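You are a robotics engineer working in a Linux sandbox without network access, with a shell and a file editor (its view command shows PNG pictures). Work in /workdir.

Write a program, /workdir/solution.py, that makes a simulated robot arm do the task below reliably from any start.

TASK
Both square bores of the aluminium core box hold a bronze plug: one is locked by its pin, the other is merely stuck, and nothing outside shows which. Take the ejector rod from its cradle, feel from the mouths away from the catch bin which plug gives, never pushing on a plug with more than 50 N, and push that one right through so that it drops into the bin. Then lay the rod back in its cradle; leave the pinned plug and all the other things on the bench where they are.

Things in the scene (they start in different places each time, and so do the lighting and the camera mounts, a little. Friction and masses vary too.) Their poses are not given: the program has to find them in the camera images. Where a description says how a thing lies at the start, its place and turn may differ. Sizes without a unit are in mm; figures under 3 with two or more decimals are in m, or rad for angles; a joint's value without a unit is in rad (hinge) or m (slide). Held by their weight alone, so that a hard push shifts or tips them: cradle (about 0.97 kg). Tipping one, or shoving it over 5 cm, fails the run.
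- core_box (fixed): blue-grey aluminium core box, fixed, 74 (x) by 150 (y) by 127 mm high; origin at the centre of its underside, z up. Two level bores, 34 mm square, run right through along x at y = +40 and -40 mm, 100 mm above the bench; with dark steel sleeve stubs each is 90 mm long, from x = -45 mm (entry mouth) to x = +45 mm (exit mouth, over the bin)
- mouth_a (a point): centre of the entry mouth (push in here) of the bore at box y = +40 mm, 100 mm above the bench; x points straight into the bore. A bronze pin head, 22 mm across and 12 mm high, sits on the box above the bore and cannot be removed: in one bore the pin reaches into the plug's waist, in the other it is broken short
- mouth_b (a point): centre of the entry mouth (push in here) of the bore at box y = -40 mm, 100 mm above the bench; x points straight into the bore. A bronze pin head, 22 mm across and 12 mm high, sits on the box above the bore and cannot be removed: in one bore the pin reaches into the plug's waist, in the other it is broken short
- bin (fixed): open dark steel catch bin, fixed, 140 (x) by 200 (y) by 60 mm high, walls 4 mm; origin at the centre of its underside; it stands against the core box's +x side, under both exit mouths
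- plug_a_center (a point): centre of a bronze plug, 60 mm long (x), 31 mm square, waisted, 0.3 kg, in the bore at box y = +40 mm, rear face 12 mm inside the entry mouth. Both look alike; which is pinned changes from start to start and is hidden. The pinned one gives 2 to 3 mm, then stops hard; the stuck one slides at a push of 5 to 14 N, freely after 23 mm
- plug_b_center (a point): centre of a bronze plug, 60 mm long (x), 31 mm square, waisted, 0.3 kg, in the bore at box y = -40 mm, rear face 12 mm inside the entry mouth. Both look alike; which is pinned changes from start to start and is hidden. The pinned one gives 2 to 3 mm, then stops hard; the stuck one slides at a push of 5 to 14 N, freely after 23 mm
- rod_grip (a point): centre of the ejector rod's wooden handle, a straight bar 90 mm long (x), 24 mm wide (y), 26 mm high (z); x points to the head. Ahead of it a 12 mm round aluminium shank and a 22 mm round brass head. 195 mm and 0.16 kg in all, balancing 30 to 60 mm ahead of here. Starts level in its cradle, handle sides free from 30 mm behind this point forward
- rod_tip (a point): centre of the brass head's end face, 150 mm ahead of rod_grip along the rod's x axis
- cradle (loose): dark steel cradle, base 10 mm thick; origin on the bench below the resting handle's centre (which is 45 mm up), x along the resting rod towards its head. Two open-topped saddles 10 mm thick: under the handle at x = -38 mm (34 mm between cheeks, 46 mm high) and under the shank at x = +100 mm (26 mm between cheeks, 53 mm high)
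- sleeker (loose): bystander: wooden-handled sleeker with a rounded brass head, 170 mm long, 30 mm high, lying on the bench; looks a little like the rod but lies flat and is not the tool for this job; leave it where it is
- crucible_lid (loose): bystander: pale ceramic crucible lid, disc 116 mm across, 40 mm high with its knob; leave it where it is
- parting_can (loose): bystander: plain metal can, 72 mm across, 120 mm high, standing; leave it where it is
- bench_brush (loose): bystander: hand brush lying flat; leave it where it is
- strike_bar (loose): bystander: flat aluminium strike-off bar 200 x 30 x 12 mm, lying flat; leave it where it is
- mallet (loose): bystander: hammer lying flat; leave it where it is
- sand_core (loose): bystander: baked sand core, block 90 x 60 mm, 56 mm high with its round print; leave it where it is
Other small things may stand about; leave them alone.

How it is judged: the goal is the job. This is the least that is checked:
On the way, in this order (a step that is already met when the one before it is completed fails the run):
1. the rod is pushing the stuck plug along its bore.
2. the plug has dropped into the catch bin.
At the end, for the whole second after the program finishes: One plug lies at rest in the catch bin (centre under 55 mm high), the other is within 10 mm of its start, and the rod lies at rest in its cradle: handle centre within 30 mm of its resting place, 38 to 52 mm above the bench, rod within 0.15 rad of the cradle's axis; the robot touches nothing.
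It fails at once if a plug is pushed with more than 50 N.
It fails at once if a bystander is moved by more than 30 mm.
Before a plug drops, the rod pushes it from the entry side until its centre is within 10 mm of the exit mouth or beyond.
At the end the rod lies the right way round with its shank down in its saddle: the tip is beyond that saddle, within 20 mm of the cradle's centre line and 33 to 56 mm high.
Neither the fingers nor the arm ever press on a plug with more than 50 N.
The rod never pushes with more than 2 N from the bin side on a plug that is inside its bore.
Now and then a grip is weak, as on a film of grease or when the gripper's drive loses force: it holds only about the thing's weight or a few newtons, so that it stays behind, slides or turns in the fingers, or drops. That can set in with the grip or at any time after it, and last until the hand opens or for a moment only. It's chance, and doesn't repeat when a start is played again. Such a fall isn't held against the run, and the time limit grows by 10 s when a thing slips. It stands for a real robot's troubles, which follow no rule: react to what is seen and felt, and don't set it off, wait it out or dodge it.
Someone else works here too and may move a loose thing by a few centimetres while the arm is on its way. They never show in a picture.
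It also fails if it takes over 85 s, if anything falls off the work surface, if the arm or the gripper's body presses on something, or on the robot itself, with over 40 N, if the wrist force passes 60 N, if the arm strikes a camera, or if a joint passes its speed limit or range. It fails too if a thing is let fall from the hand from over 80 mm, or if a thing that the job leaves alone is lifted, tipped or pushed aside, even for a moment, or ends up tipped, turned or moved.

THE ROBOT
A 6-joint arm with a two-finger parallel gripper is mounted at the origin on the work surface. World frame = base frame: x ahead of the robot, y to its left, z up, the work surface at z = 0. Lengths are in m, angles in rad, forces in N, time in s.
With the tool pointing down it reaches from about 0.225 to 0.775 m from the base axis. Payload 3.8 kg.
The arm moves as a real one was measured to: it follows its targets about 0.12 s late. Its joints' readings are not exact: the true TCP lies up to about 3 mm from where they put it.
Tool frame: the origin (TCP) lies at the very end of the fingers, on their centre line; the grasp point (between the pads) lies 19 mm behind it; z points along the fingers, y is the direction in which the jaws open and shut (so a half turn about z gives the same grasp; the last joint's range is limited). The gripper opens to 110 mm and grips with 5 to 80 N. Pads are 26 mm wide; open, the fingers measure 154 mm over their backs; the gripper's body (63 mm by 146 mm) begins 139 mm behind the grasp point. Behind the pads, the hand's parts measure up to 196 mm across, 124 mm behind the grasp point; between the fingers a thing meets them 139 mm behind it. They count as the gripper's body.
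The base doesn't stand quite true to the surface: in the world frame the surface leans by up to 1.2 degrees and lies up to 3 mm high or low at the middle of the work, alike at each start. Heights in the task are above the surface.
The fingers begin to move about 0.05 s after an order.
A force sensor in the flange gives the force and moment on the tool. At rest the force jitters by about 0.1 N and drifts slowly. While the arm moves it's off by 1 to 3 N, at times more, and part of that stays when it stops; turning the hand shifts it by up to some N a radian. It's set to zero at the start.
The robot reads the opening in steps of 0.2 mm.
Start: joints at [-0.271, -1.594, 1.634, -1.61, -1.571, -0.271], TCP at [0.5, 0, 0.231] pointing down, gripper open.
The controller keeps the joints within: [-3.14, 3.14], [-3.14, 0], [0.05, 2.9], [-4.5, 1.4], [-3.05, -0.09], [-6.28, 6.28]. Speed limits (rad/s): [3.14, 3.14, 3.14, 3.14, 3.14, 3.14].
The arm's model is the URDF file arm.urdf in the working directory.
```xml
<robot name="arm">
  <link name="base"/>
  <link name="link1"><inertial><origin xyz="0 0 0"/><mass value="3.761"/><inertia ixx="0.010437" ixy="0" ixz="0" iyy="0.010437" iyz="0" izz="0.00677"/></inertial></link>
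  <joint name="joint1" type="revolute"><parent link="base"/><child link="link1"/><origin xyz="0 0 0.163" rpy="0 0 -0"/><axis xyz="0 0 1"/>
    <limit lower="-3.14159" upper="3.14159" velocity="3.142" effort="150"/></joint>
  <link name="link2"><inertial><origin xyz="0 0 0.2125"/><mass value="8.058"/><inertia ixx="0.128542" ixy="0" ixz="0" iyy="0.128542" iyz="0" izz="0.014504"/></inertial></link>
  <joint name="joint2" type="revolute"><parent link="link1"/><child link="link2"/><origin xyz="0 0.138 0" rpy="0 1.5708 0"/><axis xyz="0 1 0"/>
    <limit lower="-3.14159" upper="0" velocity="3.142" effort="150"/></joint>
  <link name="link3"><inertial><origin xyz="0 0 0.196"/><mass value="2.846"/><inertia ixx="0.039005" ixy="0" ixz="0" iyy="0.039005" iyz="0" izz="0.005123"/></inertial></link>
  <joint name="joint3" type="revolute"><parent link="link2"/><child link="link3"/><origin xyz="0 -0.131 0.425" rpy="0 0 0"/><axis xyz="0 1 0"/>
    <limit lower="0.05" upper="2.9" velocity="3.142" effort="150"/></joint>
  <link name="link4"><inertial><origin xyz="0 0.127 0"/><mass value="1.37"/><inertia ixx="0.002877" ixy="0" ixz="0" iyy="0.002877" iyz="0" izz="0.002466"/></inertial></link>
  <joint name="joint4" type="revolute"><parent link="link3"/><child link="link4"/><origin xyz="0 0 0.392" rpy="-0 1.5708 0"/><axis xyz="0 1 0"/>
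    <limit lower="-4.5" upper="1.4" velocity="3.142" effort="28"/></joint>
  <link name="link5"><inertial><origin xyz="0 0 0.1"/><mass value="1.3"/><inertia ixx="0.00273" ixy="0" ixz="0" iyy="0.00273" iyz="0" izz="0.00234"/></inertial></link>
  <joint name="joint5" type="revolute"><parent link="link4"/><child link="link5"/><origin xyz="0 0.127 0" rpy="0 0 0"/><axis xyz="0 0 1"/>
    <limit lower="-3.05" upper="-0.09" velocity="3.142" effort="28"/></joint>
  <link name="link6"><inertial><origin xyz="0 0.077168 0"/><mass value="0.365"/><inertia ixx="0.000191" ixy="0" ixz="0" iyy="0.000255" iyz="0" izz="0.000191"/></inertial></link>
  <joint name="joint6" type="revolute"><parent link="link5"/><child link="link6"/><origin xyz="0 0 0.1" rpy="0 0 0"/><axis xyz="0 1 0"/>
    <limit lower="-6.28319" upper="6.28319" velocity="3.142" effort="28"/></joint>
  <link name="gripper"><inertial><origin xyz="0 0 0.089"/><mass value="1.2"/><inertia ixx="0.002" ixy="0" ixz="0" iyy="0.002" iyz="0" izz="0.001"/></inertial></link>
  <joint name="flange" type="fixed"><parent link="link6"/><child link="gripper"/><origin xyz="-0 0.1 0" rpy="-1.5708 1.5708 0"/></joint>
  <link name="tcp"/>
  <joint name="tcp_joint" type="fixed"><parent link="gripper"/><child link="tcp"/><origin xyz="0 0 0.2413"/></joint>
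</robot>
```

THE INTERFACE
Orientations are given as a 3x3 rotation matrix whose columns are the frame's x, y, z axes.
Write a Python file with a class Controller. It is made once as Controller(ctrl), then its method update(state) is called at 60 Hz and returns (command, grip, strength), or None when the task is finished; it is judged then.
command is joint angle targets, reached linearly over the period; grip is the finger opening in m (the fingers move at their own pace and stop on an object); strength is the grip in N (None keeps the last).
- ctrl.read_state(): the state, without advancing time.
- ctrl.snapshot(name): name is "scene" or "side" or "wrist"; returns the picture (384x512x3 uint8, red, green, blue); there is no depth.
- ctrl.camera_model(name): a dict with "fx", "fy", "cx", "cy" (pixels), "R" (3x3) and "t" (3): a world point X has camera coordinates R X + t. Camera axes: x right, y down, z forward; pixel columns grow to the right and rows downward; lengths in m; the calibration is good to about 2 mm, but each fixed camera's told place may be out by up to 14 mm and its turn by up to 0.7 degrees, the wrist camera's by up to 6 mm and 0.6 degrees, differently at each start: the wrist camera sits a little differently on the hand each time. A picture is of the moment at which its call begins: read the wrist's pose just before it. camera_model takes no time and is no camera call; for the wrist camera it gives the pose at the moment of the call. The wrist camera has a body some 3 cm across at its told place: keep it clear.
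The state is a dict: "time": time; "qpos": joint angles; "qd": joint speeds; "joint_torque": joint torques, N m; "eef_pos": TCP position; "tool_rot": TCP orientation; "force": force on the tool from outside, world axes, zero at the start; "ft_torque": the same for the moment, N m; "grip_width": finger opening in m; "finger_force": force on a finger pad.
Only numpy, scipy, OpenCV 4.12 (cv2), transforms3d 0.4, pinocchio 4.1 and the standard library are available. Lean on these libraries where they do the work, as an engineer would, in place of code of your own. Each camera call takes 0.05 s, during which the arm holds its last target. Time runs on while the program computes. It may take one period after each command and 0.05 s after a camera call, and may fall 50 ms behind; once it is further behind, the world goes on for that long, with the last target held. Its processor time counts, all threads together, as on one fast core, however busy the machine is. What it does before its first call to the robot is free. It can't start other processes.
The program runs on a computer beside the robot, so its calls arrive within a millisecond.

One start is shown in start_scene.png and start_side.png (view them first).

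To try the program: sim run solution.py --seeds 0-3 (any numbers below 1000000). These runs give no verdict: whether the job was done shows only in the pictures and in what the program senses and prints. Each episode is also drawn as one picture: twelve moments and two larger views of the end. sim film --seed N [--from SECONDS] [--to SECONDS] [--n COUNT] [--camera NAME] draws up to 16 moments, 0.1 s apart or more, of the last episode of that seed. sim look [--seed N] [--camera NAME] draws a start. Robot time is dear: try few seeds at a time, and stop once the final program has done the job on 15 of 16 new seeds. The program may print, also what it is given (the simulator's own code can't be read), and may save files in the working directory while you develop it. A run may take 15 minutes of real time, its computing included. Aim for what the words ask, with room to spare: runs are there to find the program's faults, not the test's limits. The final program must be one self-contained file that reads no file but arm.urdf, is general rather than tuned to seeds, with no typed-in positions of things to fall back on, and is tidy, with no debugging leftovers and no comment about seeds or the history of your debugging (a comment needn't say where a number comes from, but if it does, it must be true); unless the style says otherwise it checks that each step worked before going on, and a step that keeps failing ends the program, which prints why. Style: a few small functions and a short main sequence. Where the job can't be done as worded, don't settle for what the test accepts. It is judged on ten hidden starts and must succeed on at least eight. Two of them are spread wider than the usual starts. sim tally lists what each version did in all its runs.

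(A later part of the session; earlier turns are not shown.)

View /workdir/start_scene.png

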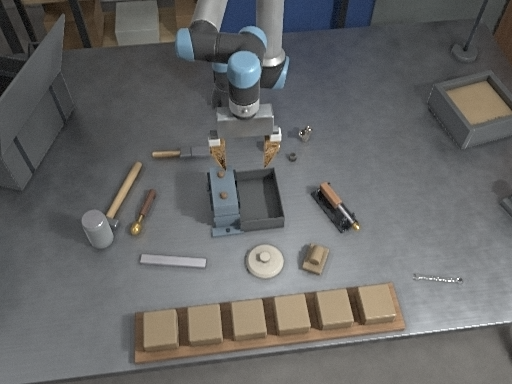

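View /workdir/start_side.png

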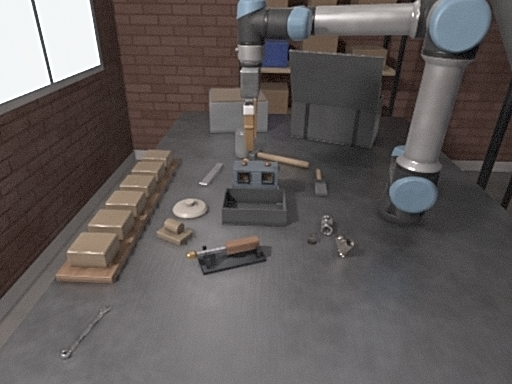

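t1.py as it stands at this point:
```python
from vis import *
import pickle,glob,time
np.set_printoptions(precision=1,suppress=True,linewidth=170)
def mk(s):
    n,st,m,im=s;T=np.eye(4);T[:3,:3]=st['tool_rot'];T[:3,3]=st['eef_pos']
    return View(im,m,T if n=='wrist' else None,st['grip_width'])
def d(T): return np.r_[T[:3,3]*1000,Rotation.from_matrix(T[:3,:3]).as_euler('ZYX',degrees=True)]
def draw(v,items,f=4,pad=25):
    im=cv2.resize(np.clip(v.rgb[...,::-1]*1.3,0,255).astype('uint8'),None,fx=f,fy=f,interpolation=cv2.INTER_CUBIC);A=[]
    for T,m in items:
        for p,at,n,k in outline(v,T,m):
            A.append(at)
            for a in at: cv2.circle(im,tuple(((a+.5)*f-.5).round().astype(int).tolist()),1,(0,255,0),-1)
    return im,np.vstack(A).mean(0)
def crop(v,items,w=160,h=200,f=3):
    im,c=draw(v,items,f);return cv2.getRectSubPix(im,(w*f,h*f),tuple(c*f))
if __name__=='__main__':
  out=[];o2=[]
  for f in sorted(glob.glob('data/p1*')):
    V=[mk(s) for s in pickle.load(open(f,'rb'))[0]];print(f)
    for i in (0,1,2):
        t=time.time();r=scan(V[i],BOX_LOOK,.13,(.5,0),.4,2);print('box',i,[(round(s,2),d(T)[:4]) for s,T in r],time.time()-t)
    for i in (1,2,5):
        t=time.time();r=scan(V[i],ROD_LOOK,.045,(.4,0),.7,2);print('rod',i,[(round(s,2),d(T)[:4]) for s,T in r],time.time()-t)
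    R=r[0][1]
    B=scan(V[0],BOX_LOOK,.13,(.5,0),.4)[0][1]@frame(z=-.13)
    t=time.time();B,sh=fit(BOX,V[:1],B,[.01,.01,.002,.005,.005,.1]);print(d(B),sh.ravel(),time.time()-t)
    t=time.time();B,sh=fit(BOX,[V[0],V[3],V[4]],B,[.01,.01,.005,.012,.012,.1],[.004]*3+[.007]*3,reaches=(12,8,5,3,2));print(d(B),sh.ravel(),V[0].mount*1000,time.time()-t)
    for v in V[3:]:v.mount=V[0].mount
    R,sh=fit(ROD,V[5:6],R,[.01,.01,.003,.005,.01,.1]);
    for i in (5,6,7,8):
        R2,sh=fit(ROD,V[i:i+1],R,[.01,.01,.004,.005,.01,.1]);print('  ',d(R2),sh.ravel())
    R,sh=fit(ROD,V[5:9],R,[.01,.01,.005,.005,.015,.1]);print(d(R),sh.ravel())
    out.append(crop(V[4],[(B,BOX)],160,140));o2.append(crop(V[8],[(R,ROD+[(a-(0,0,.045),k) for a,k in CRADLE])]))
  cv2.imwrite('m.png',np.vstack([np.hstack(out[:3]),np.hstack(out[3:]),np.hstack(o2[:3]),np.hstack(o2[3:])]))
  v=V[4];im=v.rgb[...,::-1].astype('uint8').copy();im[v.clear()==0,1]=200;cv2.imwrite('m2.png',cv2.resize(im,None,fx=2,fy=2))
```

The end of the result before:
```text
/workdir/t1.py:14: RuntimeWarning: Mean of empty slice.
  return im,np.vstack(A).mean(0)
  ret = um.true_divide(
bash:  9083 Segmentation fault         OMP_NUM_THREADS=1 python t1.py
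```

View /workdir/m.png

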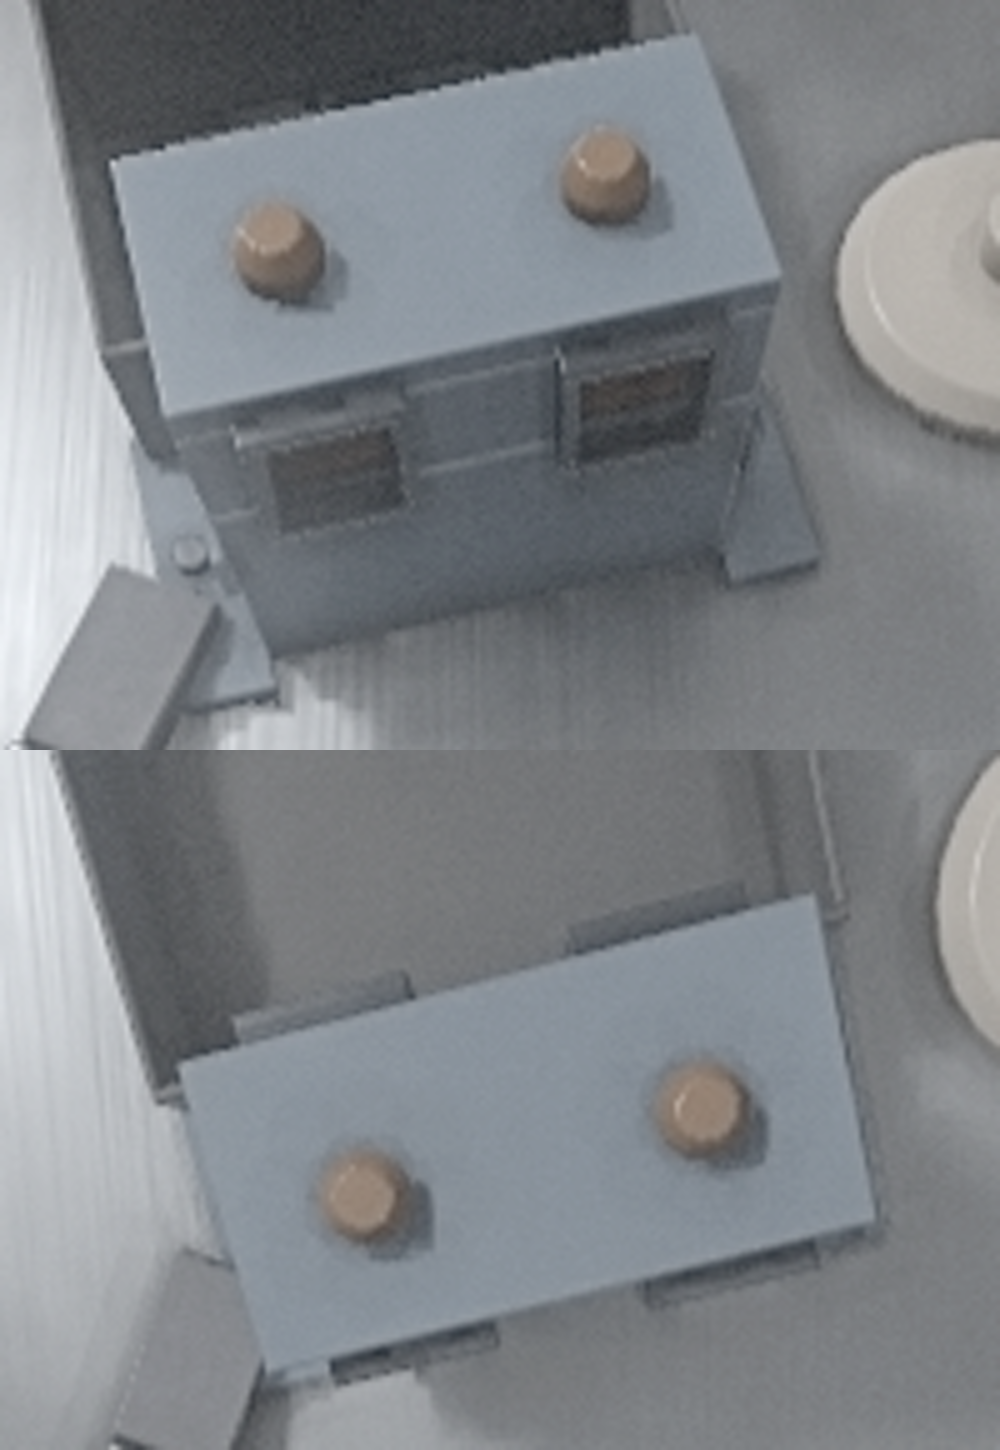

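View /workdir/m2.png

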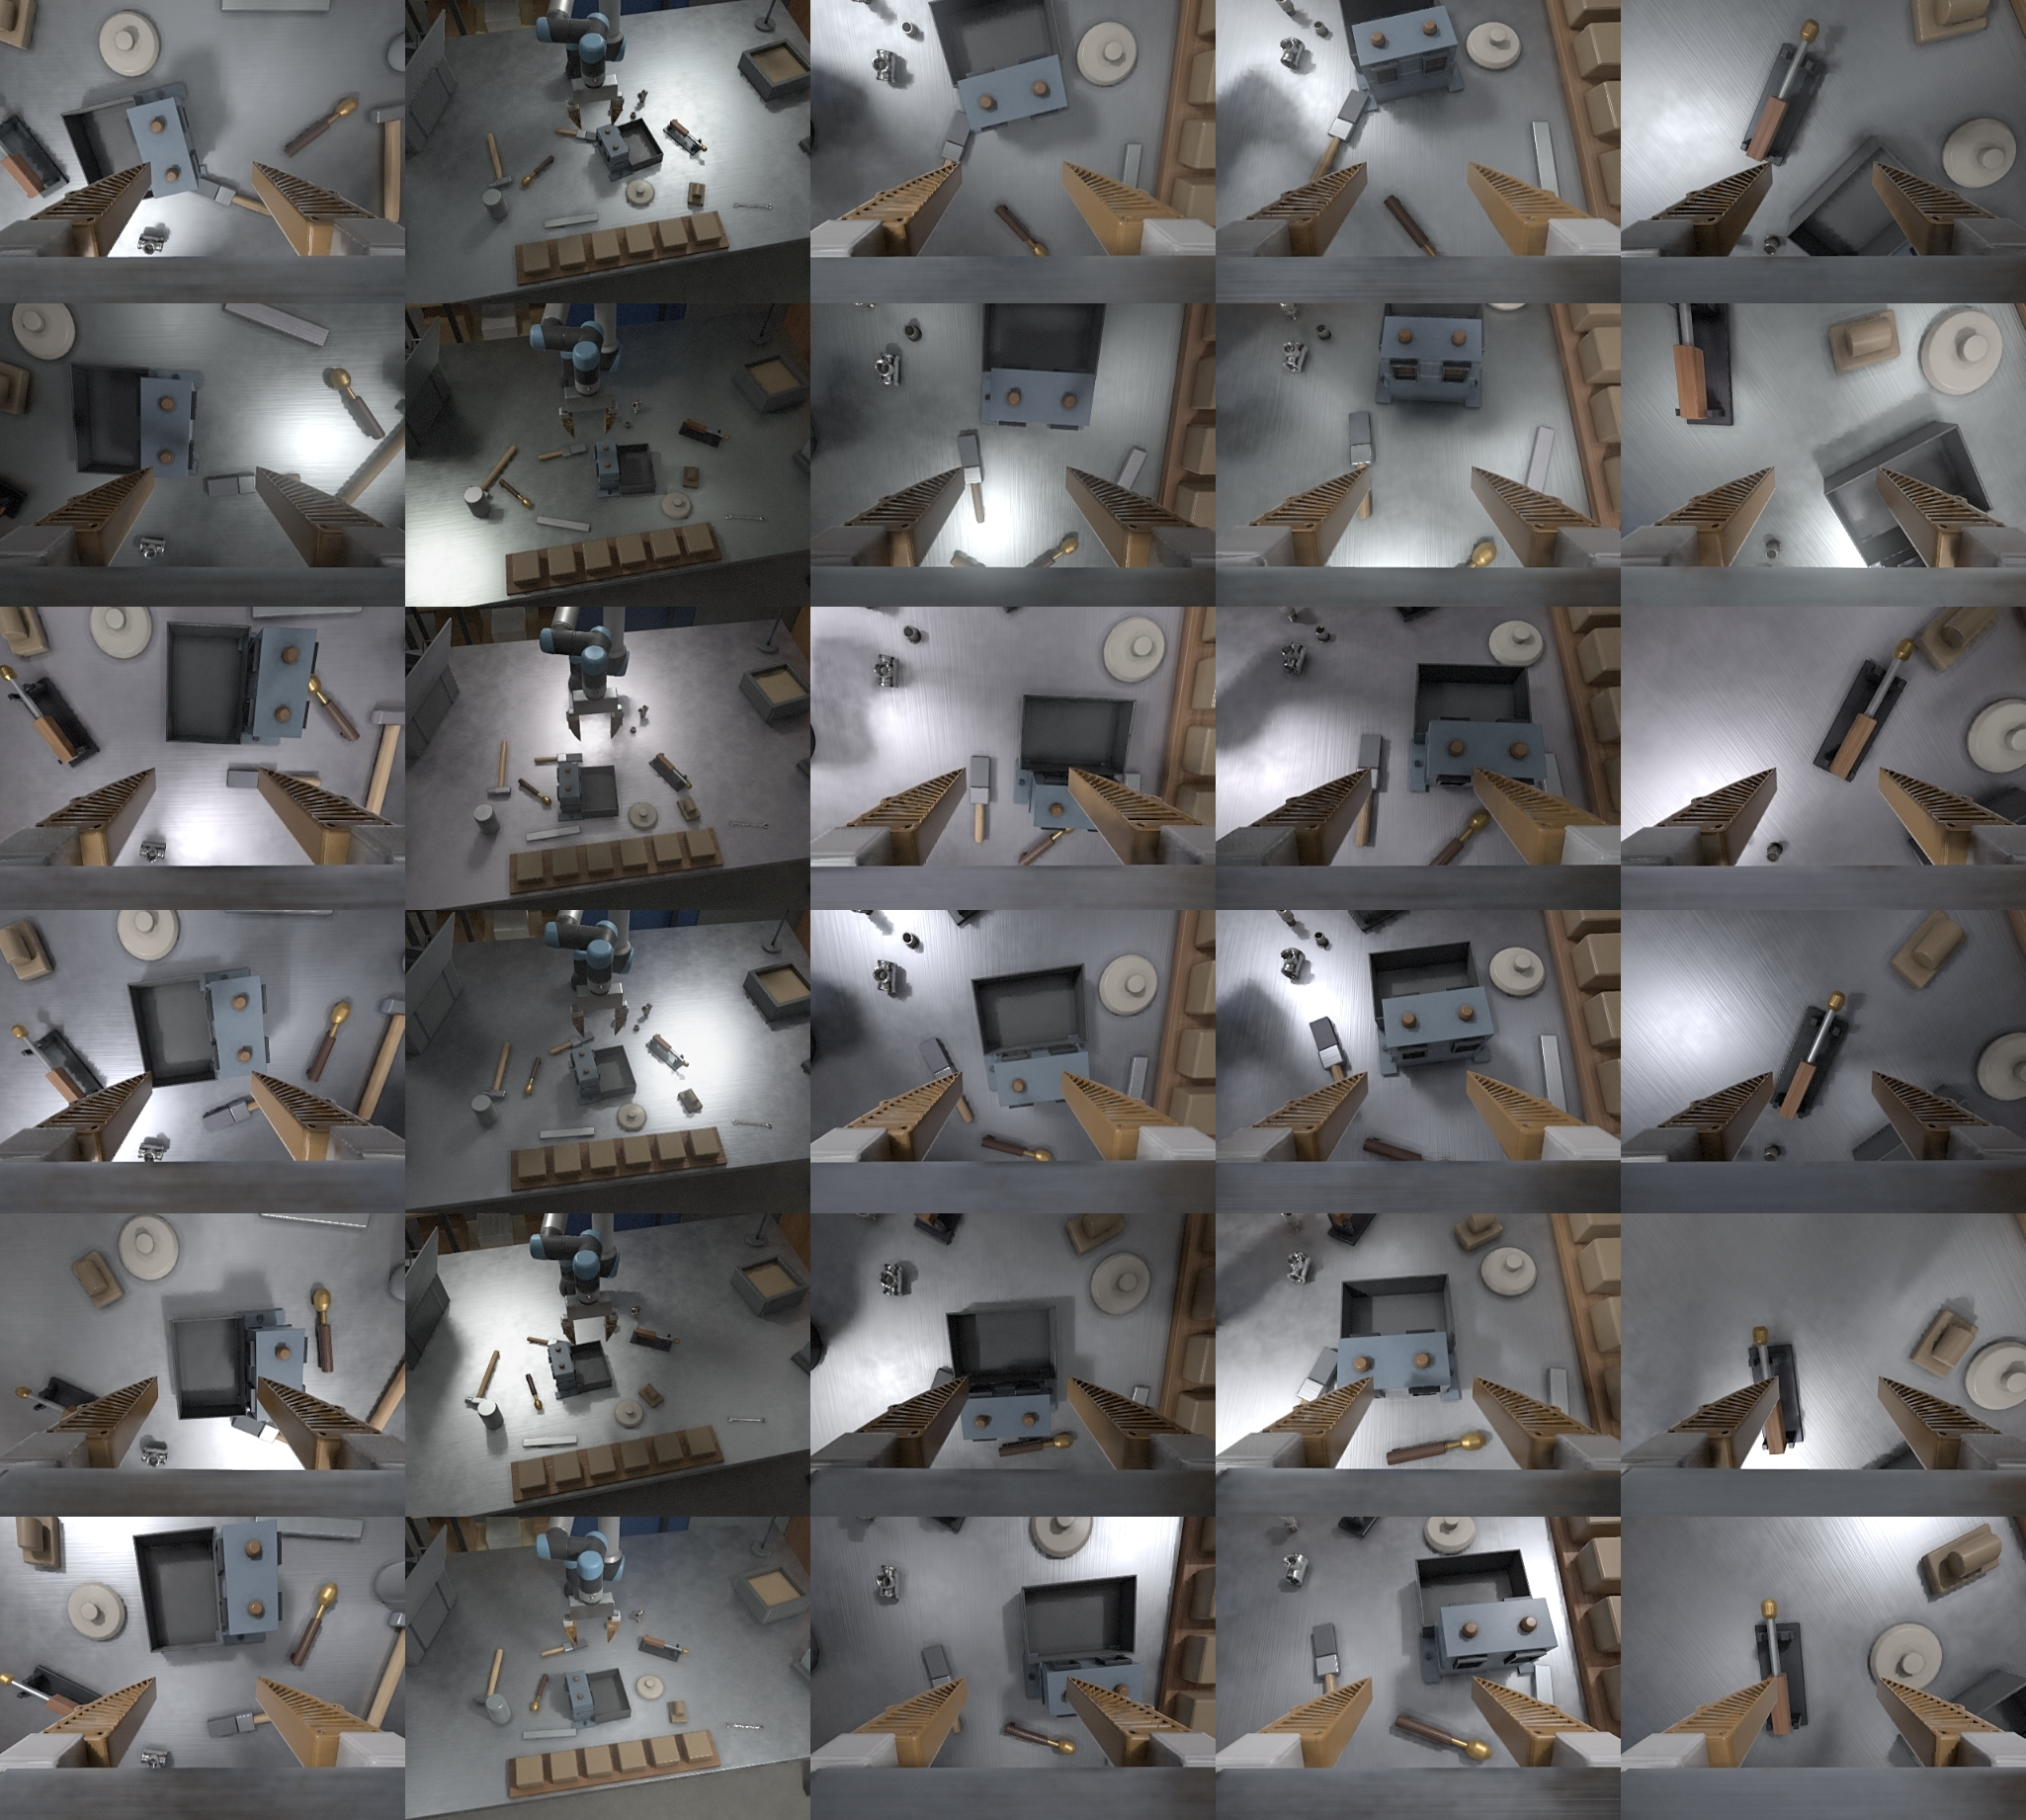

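```bash
cd /workdir; sed -i 's/return im,np.vstack(A).mean(0)/return im,np.nan_to_num(np.vstack(A).mean(0),nan=100)/; s/o2.append(crop(V\[8\]/o2.append(crop(V[6]/' t1.py; OMP_NUM_THREADS=1 python -u t1.py | sed 's/np.float64//g;s/array//g'
```

```text
data/p1_1799218049.pkl
box 0 [((0.32), ([500.,  60., 130., -75.])), ((0.12), ([576.,  72., 130.,  90.]))] 1.4293491840362549
box 1 [((0.06), ([596.,  64., 130.,  90.])), ((0.05), ([516.,  52., 130., -80.]))] 1.4166662693023682
box 2 [((0.05), ([508., 120., 130., -25.])), ((0.04), ([476., 172., 130., -35.]))] 1.398838758468628
rod 1 [((0.4), ([448., 352.,  45.,  30.])), ((0.22), ([ 904.,  372.,   45., -165.]))] 2.2527146339416504
rod 2 [((0.15), ([ 524., -524.,   45.,  -90.])), ((0.11), ([436., 356.,  45.,  30.]))] 2.24072527885437
rod 5 [((0.39), ([428., 356.,  45.,  30.])), ((0.15), ([700., 340.,  45., -35.]))] 2.2074711322784424
[499.1  63.6   1.8 -75.9   0.    0. ] [ 11.  18.   7.  17. 101. 103.] 0.032056570053100586
[504.   59.5  -0.3 -76.6   0.3   0.6] [ 36.  59.  32.  56. 340. 350.] [ -4.1   4.   -1.8   0.8  -1.7 -11. ] 0.13678503036499023
   [434.1 361.3  40.9  28.8   0.1   0. ] [23. 53. 10. 20.  0.  0.]
   [438.3 355.6  39.3  31.    0.    0.2] [52. 68. 18. 28.  0.  0.]
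   [439.3 356.3  39.9  31.   -0.2   0.1] [45. 46. 13. 21.  0.  0.]
   [438.6 355.2  40.1  30.9  -0.2   0.2] [73. 74. 16. 25.  0.  0.]
[438.5 355.5  40.3  30.7  -0.4   0.4] [214. 242.  62.  96.   0.   0.]
data/p1_51953503.pkl
box 0 [((0.54), ([536.,  56., 130., -95.])), ((0.17), ([ 612.,   48.,  130., -100.]))] 1.3409416675567627
box 1 [((0.28), ([552.,  68., 130., -95.])), ((0.17), ([632.,  60., 130., -95.]))] 1.3410308361053467
box 2 [((0.03), ([ 588.,   16.,  130., -165.])), ((0.02), ([ 532.,  104.,  130., -140.]))] 1.3310256004333496
rod 1 [((0.38), ([404., 472.,  45.,  55.])), ((0.15), ([ 456., -168.,   45., -100.]))] 2.1853668689727783
rod 2 [((0.37), ([400., 452.,  45.,  55.])), ((0.15), ([ 516., -308.,   45.,   40.]))] 2.228666067123413
rod 5 [((0.08), ([820.,   0.,  45.,  70.])), ((0.06), ([816., 256.,  45., -65.]))] 2.179384231567383
[535.7  59.2   4.5 -93.4   0.1   0. ] [  8.  19.   9.  18. 109. 110.] 0.03063511848449707
[542.1  59.9   0.2 -94.    0.8   0.6] [ 31.  59.  31.  58. 356. 360.] [-0.7  4.7 -4.3 -2.4  1.5 -9.7] 0.13625884056091309
   [817.8  -0.   44.4  90.4   0.2   0. ] [17. 29.  2. 21.  0.  0.]
   [817.8  -0.   44.7  90.    0.1   0. ] [0. 0. 0. 0. 0. 0.]
   [817.8  -0.   44.7  90.    0.1   0. ] [0. 0. 0. 0. 0. 0.]
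   [817.8  -0.   44.7  90.    0.1   0. ] [0. 0. 0. 0. 0. 0.]
[817.9  -0.   44.3  90.4   0.2   0. ] [17. 29.  2. 21.  0.  0.]
data/p1_62655734.pkl
box 0 [((0.45), ([ 608., -116.,  130.,  -90.])), ((0.12), ([ 684., -132.,  130., -110.]))] 1.347973108291626
box 1 [((0.02), ([ 608., -120.,  130.,  -95.])), ((0.02), ([ 544., -148.,  130.,  -60.]))] 1.346217155456543
box 2 [((0.03), ([540., -96., 130., -95.])), ((0.02), ([724., -88., 130., -75.]))] 1.3415868282318115
rod 1 [((0.17), ([520., 276.,  45.,  30.])), ((0.07), ([732., 324.,  45., -20.]))] 2.2021470069885254
rod 2 [((0.28), ([524., 276.,  45.,  30.])), ((0.1), ([820., 344.,  45., -65.]))] 2.2152254581451416
rod 5 [((0.82), ([524., 280.,  45.,  30.])), ((0.17), ([820.,   4.,  45.,  70.]))] 2.31354022026062
[ 606.6 -114.2    5.7  -92.6   -0.     0.1] [  6.  22.   4.  19. 132. 136.] 0.0319364070892334
[ 607.7 -112.2   -0.4  -93.     0.7    0.6] [ 16.  45.  24.  59. 297. 314.] [-0.7  2.1 -7.2 -2.8  4.7 -8.1] 0.13356947898864746
   [522.1 280.8  40.6  30.    0.2   0.1] [52. 52. 14. 20.  0.  0.]
   [524.  279.6  39.5  30.   -0.3  -0.1] [70. 72. 23. 29.  0.  0.]
   [525.6 281.2  40.5  29.9  -0.1   0. ] [68. 68. 14. 22.  0.  0.]
   [524.6 279.2  39.5  30.   -0.2  -0.1] [74. 74. 20. 26.  0.  0.]
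[523.8 280.2  42.2  29.9  -0.1  -0.2] [249. 268.  65.  99.   0.   0.]
data/p1_64018516.pkl
box 0 [((0.35), ([548., -56., 130., -85.])), ((0.11), ([468., -72., 130., -75.]))] 1.397322654724121
box 1 [((0.1), ([552., -48., 130., -85.])), ((0.05), ([632., -44., 130.,  90.]))] 1.322356939315796
box 2 [((0.03), ([ 480., -380.,  130., -105.])), ((0.02), ([528., -48., 130., -20.]))] 1.3219268321990967
rod 1 [((0.12), ([ 476., -352.,   45.,   35.])), ((0.11), ([ 556., -400.,   45.,   75.]))] 2.164457082748413
rod 2 [((0.09), ([ 536., -524.,   45.,  -90.])), ((0.05), ([ 528., -436.,   45.,  -90.]))] 2.188762903213501
rod 5 [((0.8), ([424., 268.,  45.,  35.])), ((0.5), ([676., 332.,  45., 175.]))] 2.179279088973999
[547.  -54.6  -1.8 -82.6   0.    0. ] [  5.  19.   5.  18. 111. 113.] 0.03142428398132324
[550.3 -58.8  -0.9 -83.    0.5   0.3] [ 16.  39.  27.  55. 333. 338.] [ -4.    3.3   0.8  -0.8  -2.1 -12.7] 0.13288640975952148
   [429.3 271.5  37.8  33.2   0.1   0.1] [45. 48.  9. 18.  0.  0.]
   [430.4 270.6  39.6  33.1   0.1   0. ] [61. 66. 18. 25.  0.  0.]
   [431.7 271.7  39.9  33.   -0.1   0.2] [50. 50. 16. 22.  0.  0.]
   [431.6 270.3  39.7  33.1  -0.    0. ] [48. 50. 20. 24.  0.  0.]
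[431.2 271.1  41.6  33.    0.3   0. ] [194. 213.  61.  89.   0.   0.]
data/p1_64994325.pkl
box 0 [((0.19), ([544., -92., 130., -40.])), ((0.16), ([ 508., -156.,  130.,  -20.]))] 1.3847413063049316
box 1 [((0.09), ([ 548., -132.,  130.,  -85.])), ((0.07), ([ 468., -136.,  130.,  -90.]))] 1.323657751083374
box 2 [((0.04), ([ 436., -120.,  130.,  -75.])), ((0.02), ([576., -52., 130., -35.]))] 1.3499360084533691
rod 1 [((0.37), ([356., 232.,  45.,  65.])), ((0.23), ([ 304., -216.,   45.,   85.]))] 3.1157639026641846
rod 2 [((0.11), ([376., 244.,  45.,  60.])), ((0.08), ([840., 256.,  45.,  75.]))] 2.5543556213378906
rod 5 [((0.46), ([360., 248.,  45.,  60.])), ((0.24), ([816.,  12.,  45.,  65.]))] 2.2263636589050293
[544.4 -95.4   0.3 -44.9  -0.   -0. ] [  0.  19.  16.  18.  31. 108.] 0.052785396575927734
[543.1 -95.2 -10.  -46.   -0.2  -0.1] [  0.  54.  23.  46.  62. 282.] [ 7.2 -1.1  3.3  2.3  4.5  3.8] 0.20947957038879395
   [356.  247.3  45.1  63.2   0.    0.1] [29. 29. 16. 18.  0.  0.]
   [355.8 248.6  42.8  62.6   0.1   0. ] [ 5.  5. 24. 24.  0.  0.]
   [357.2 248.9  42.5  62.    0.1   0. ] [ 0.  0. 18. 22.  0.  0.]
   [360.4 256.   42.   63.4   0.1   0. ] [ 0.  0. 25. 25.  0.  0.]
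[355.8 248.6  43.4  62.2   0.1   0.1] [31. 35. 53. 90.  0.  0.]
data/p1_68304768.pkl
box 0 [((0.5), ([628., -68., 130., -85.])), ((0.14), ([548., -72., 130., -90.]))] 1.7186522483825684
box 1 [((0.18), ([608., -68., 130., -85.])), ((0.11), ([688., -64., 130., -90.]))] 1.338977336883545
box 2 [((0.02), ([716., -44., 130., -85.])), ((0.01), ([ 636.,  -52.,  130., -140.]))] 1.373166799545288
rod 1 [((0.26), ([376., 280.,  45.,  60.])), ((0.19), ([ 368., -168.,   45.,  130.]))] 2.238053798675537
rod 2 [((0.11), ([388., 268.,  45.,  60.])), ((0.07), ([ 532., -536.,   45.,  -90.]))] 2.187920570373535
rod 5 [((0.75), ([392., 276.,  45.,  60.])), ((0.14), ([820.,  28.,  45.,  65.]))] 2.187319040298462
[627.7 -68.5   1.7 -84.6  -0.    0. ] [  6.  21.   5.  19. 137. 137.] 0.030656099319458008
[628.9 -68.9  -1.4 -85.1  -0.1   0.4] [ 28.  56.  20.  42. 351. 353.] [-0.9  1.8 -2.6 -0.1  5.5 -9.5] 0.13152313232421875
   [394.1 277.3  37.1  60.    0.1   0.1] [49. 49. 15. 19.  0.  0.]
   [394.1 275.8  37.3  60.3   0.1   0.1] [41. 45. 21. 25.  0.  0.]
   [396.1 276.7  39.3  60.5   0.1   0.1] [22. 22. 17. 22.  0.  0.]
   [395.9 274.8  41.8  60.7   0.1   0.1] [45. 45. 15. 17.  0.  0.]
[395.9 275.4  43.8  60.6   0.8   0.2] [133. 157.  63.  83.   0.   0.]
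/workdir/t1.py:14: RuntimeWarning: Mean of empty slice.
  return im,np.nan_to_num(np.vstack(A).mean(0),nan=100)
numpy/_core/_methods.py:136: RuntimeWarning: invalid value encountered in divide
  ret = um.true_divide(
```

View /workdir/m.png

View /workdir/m2.png

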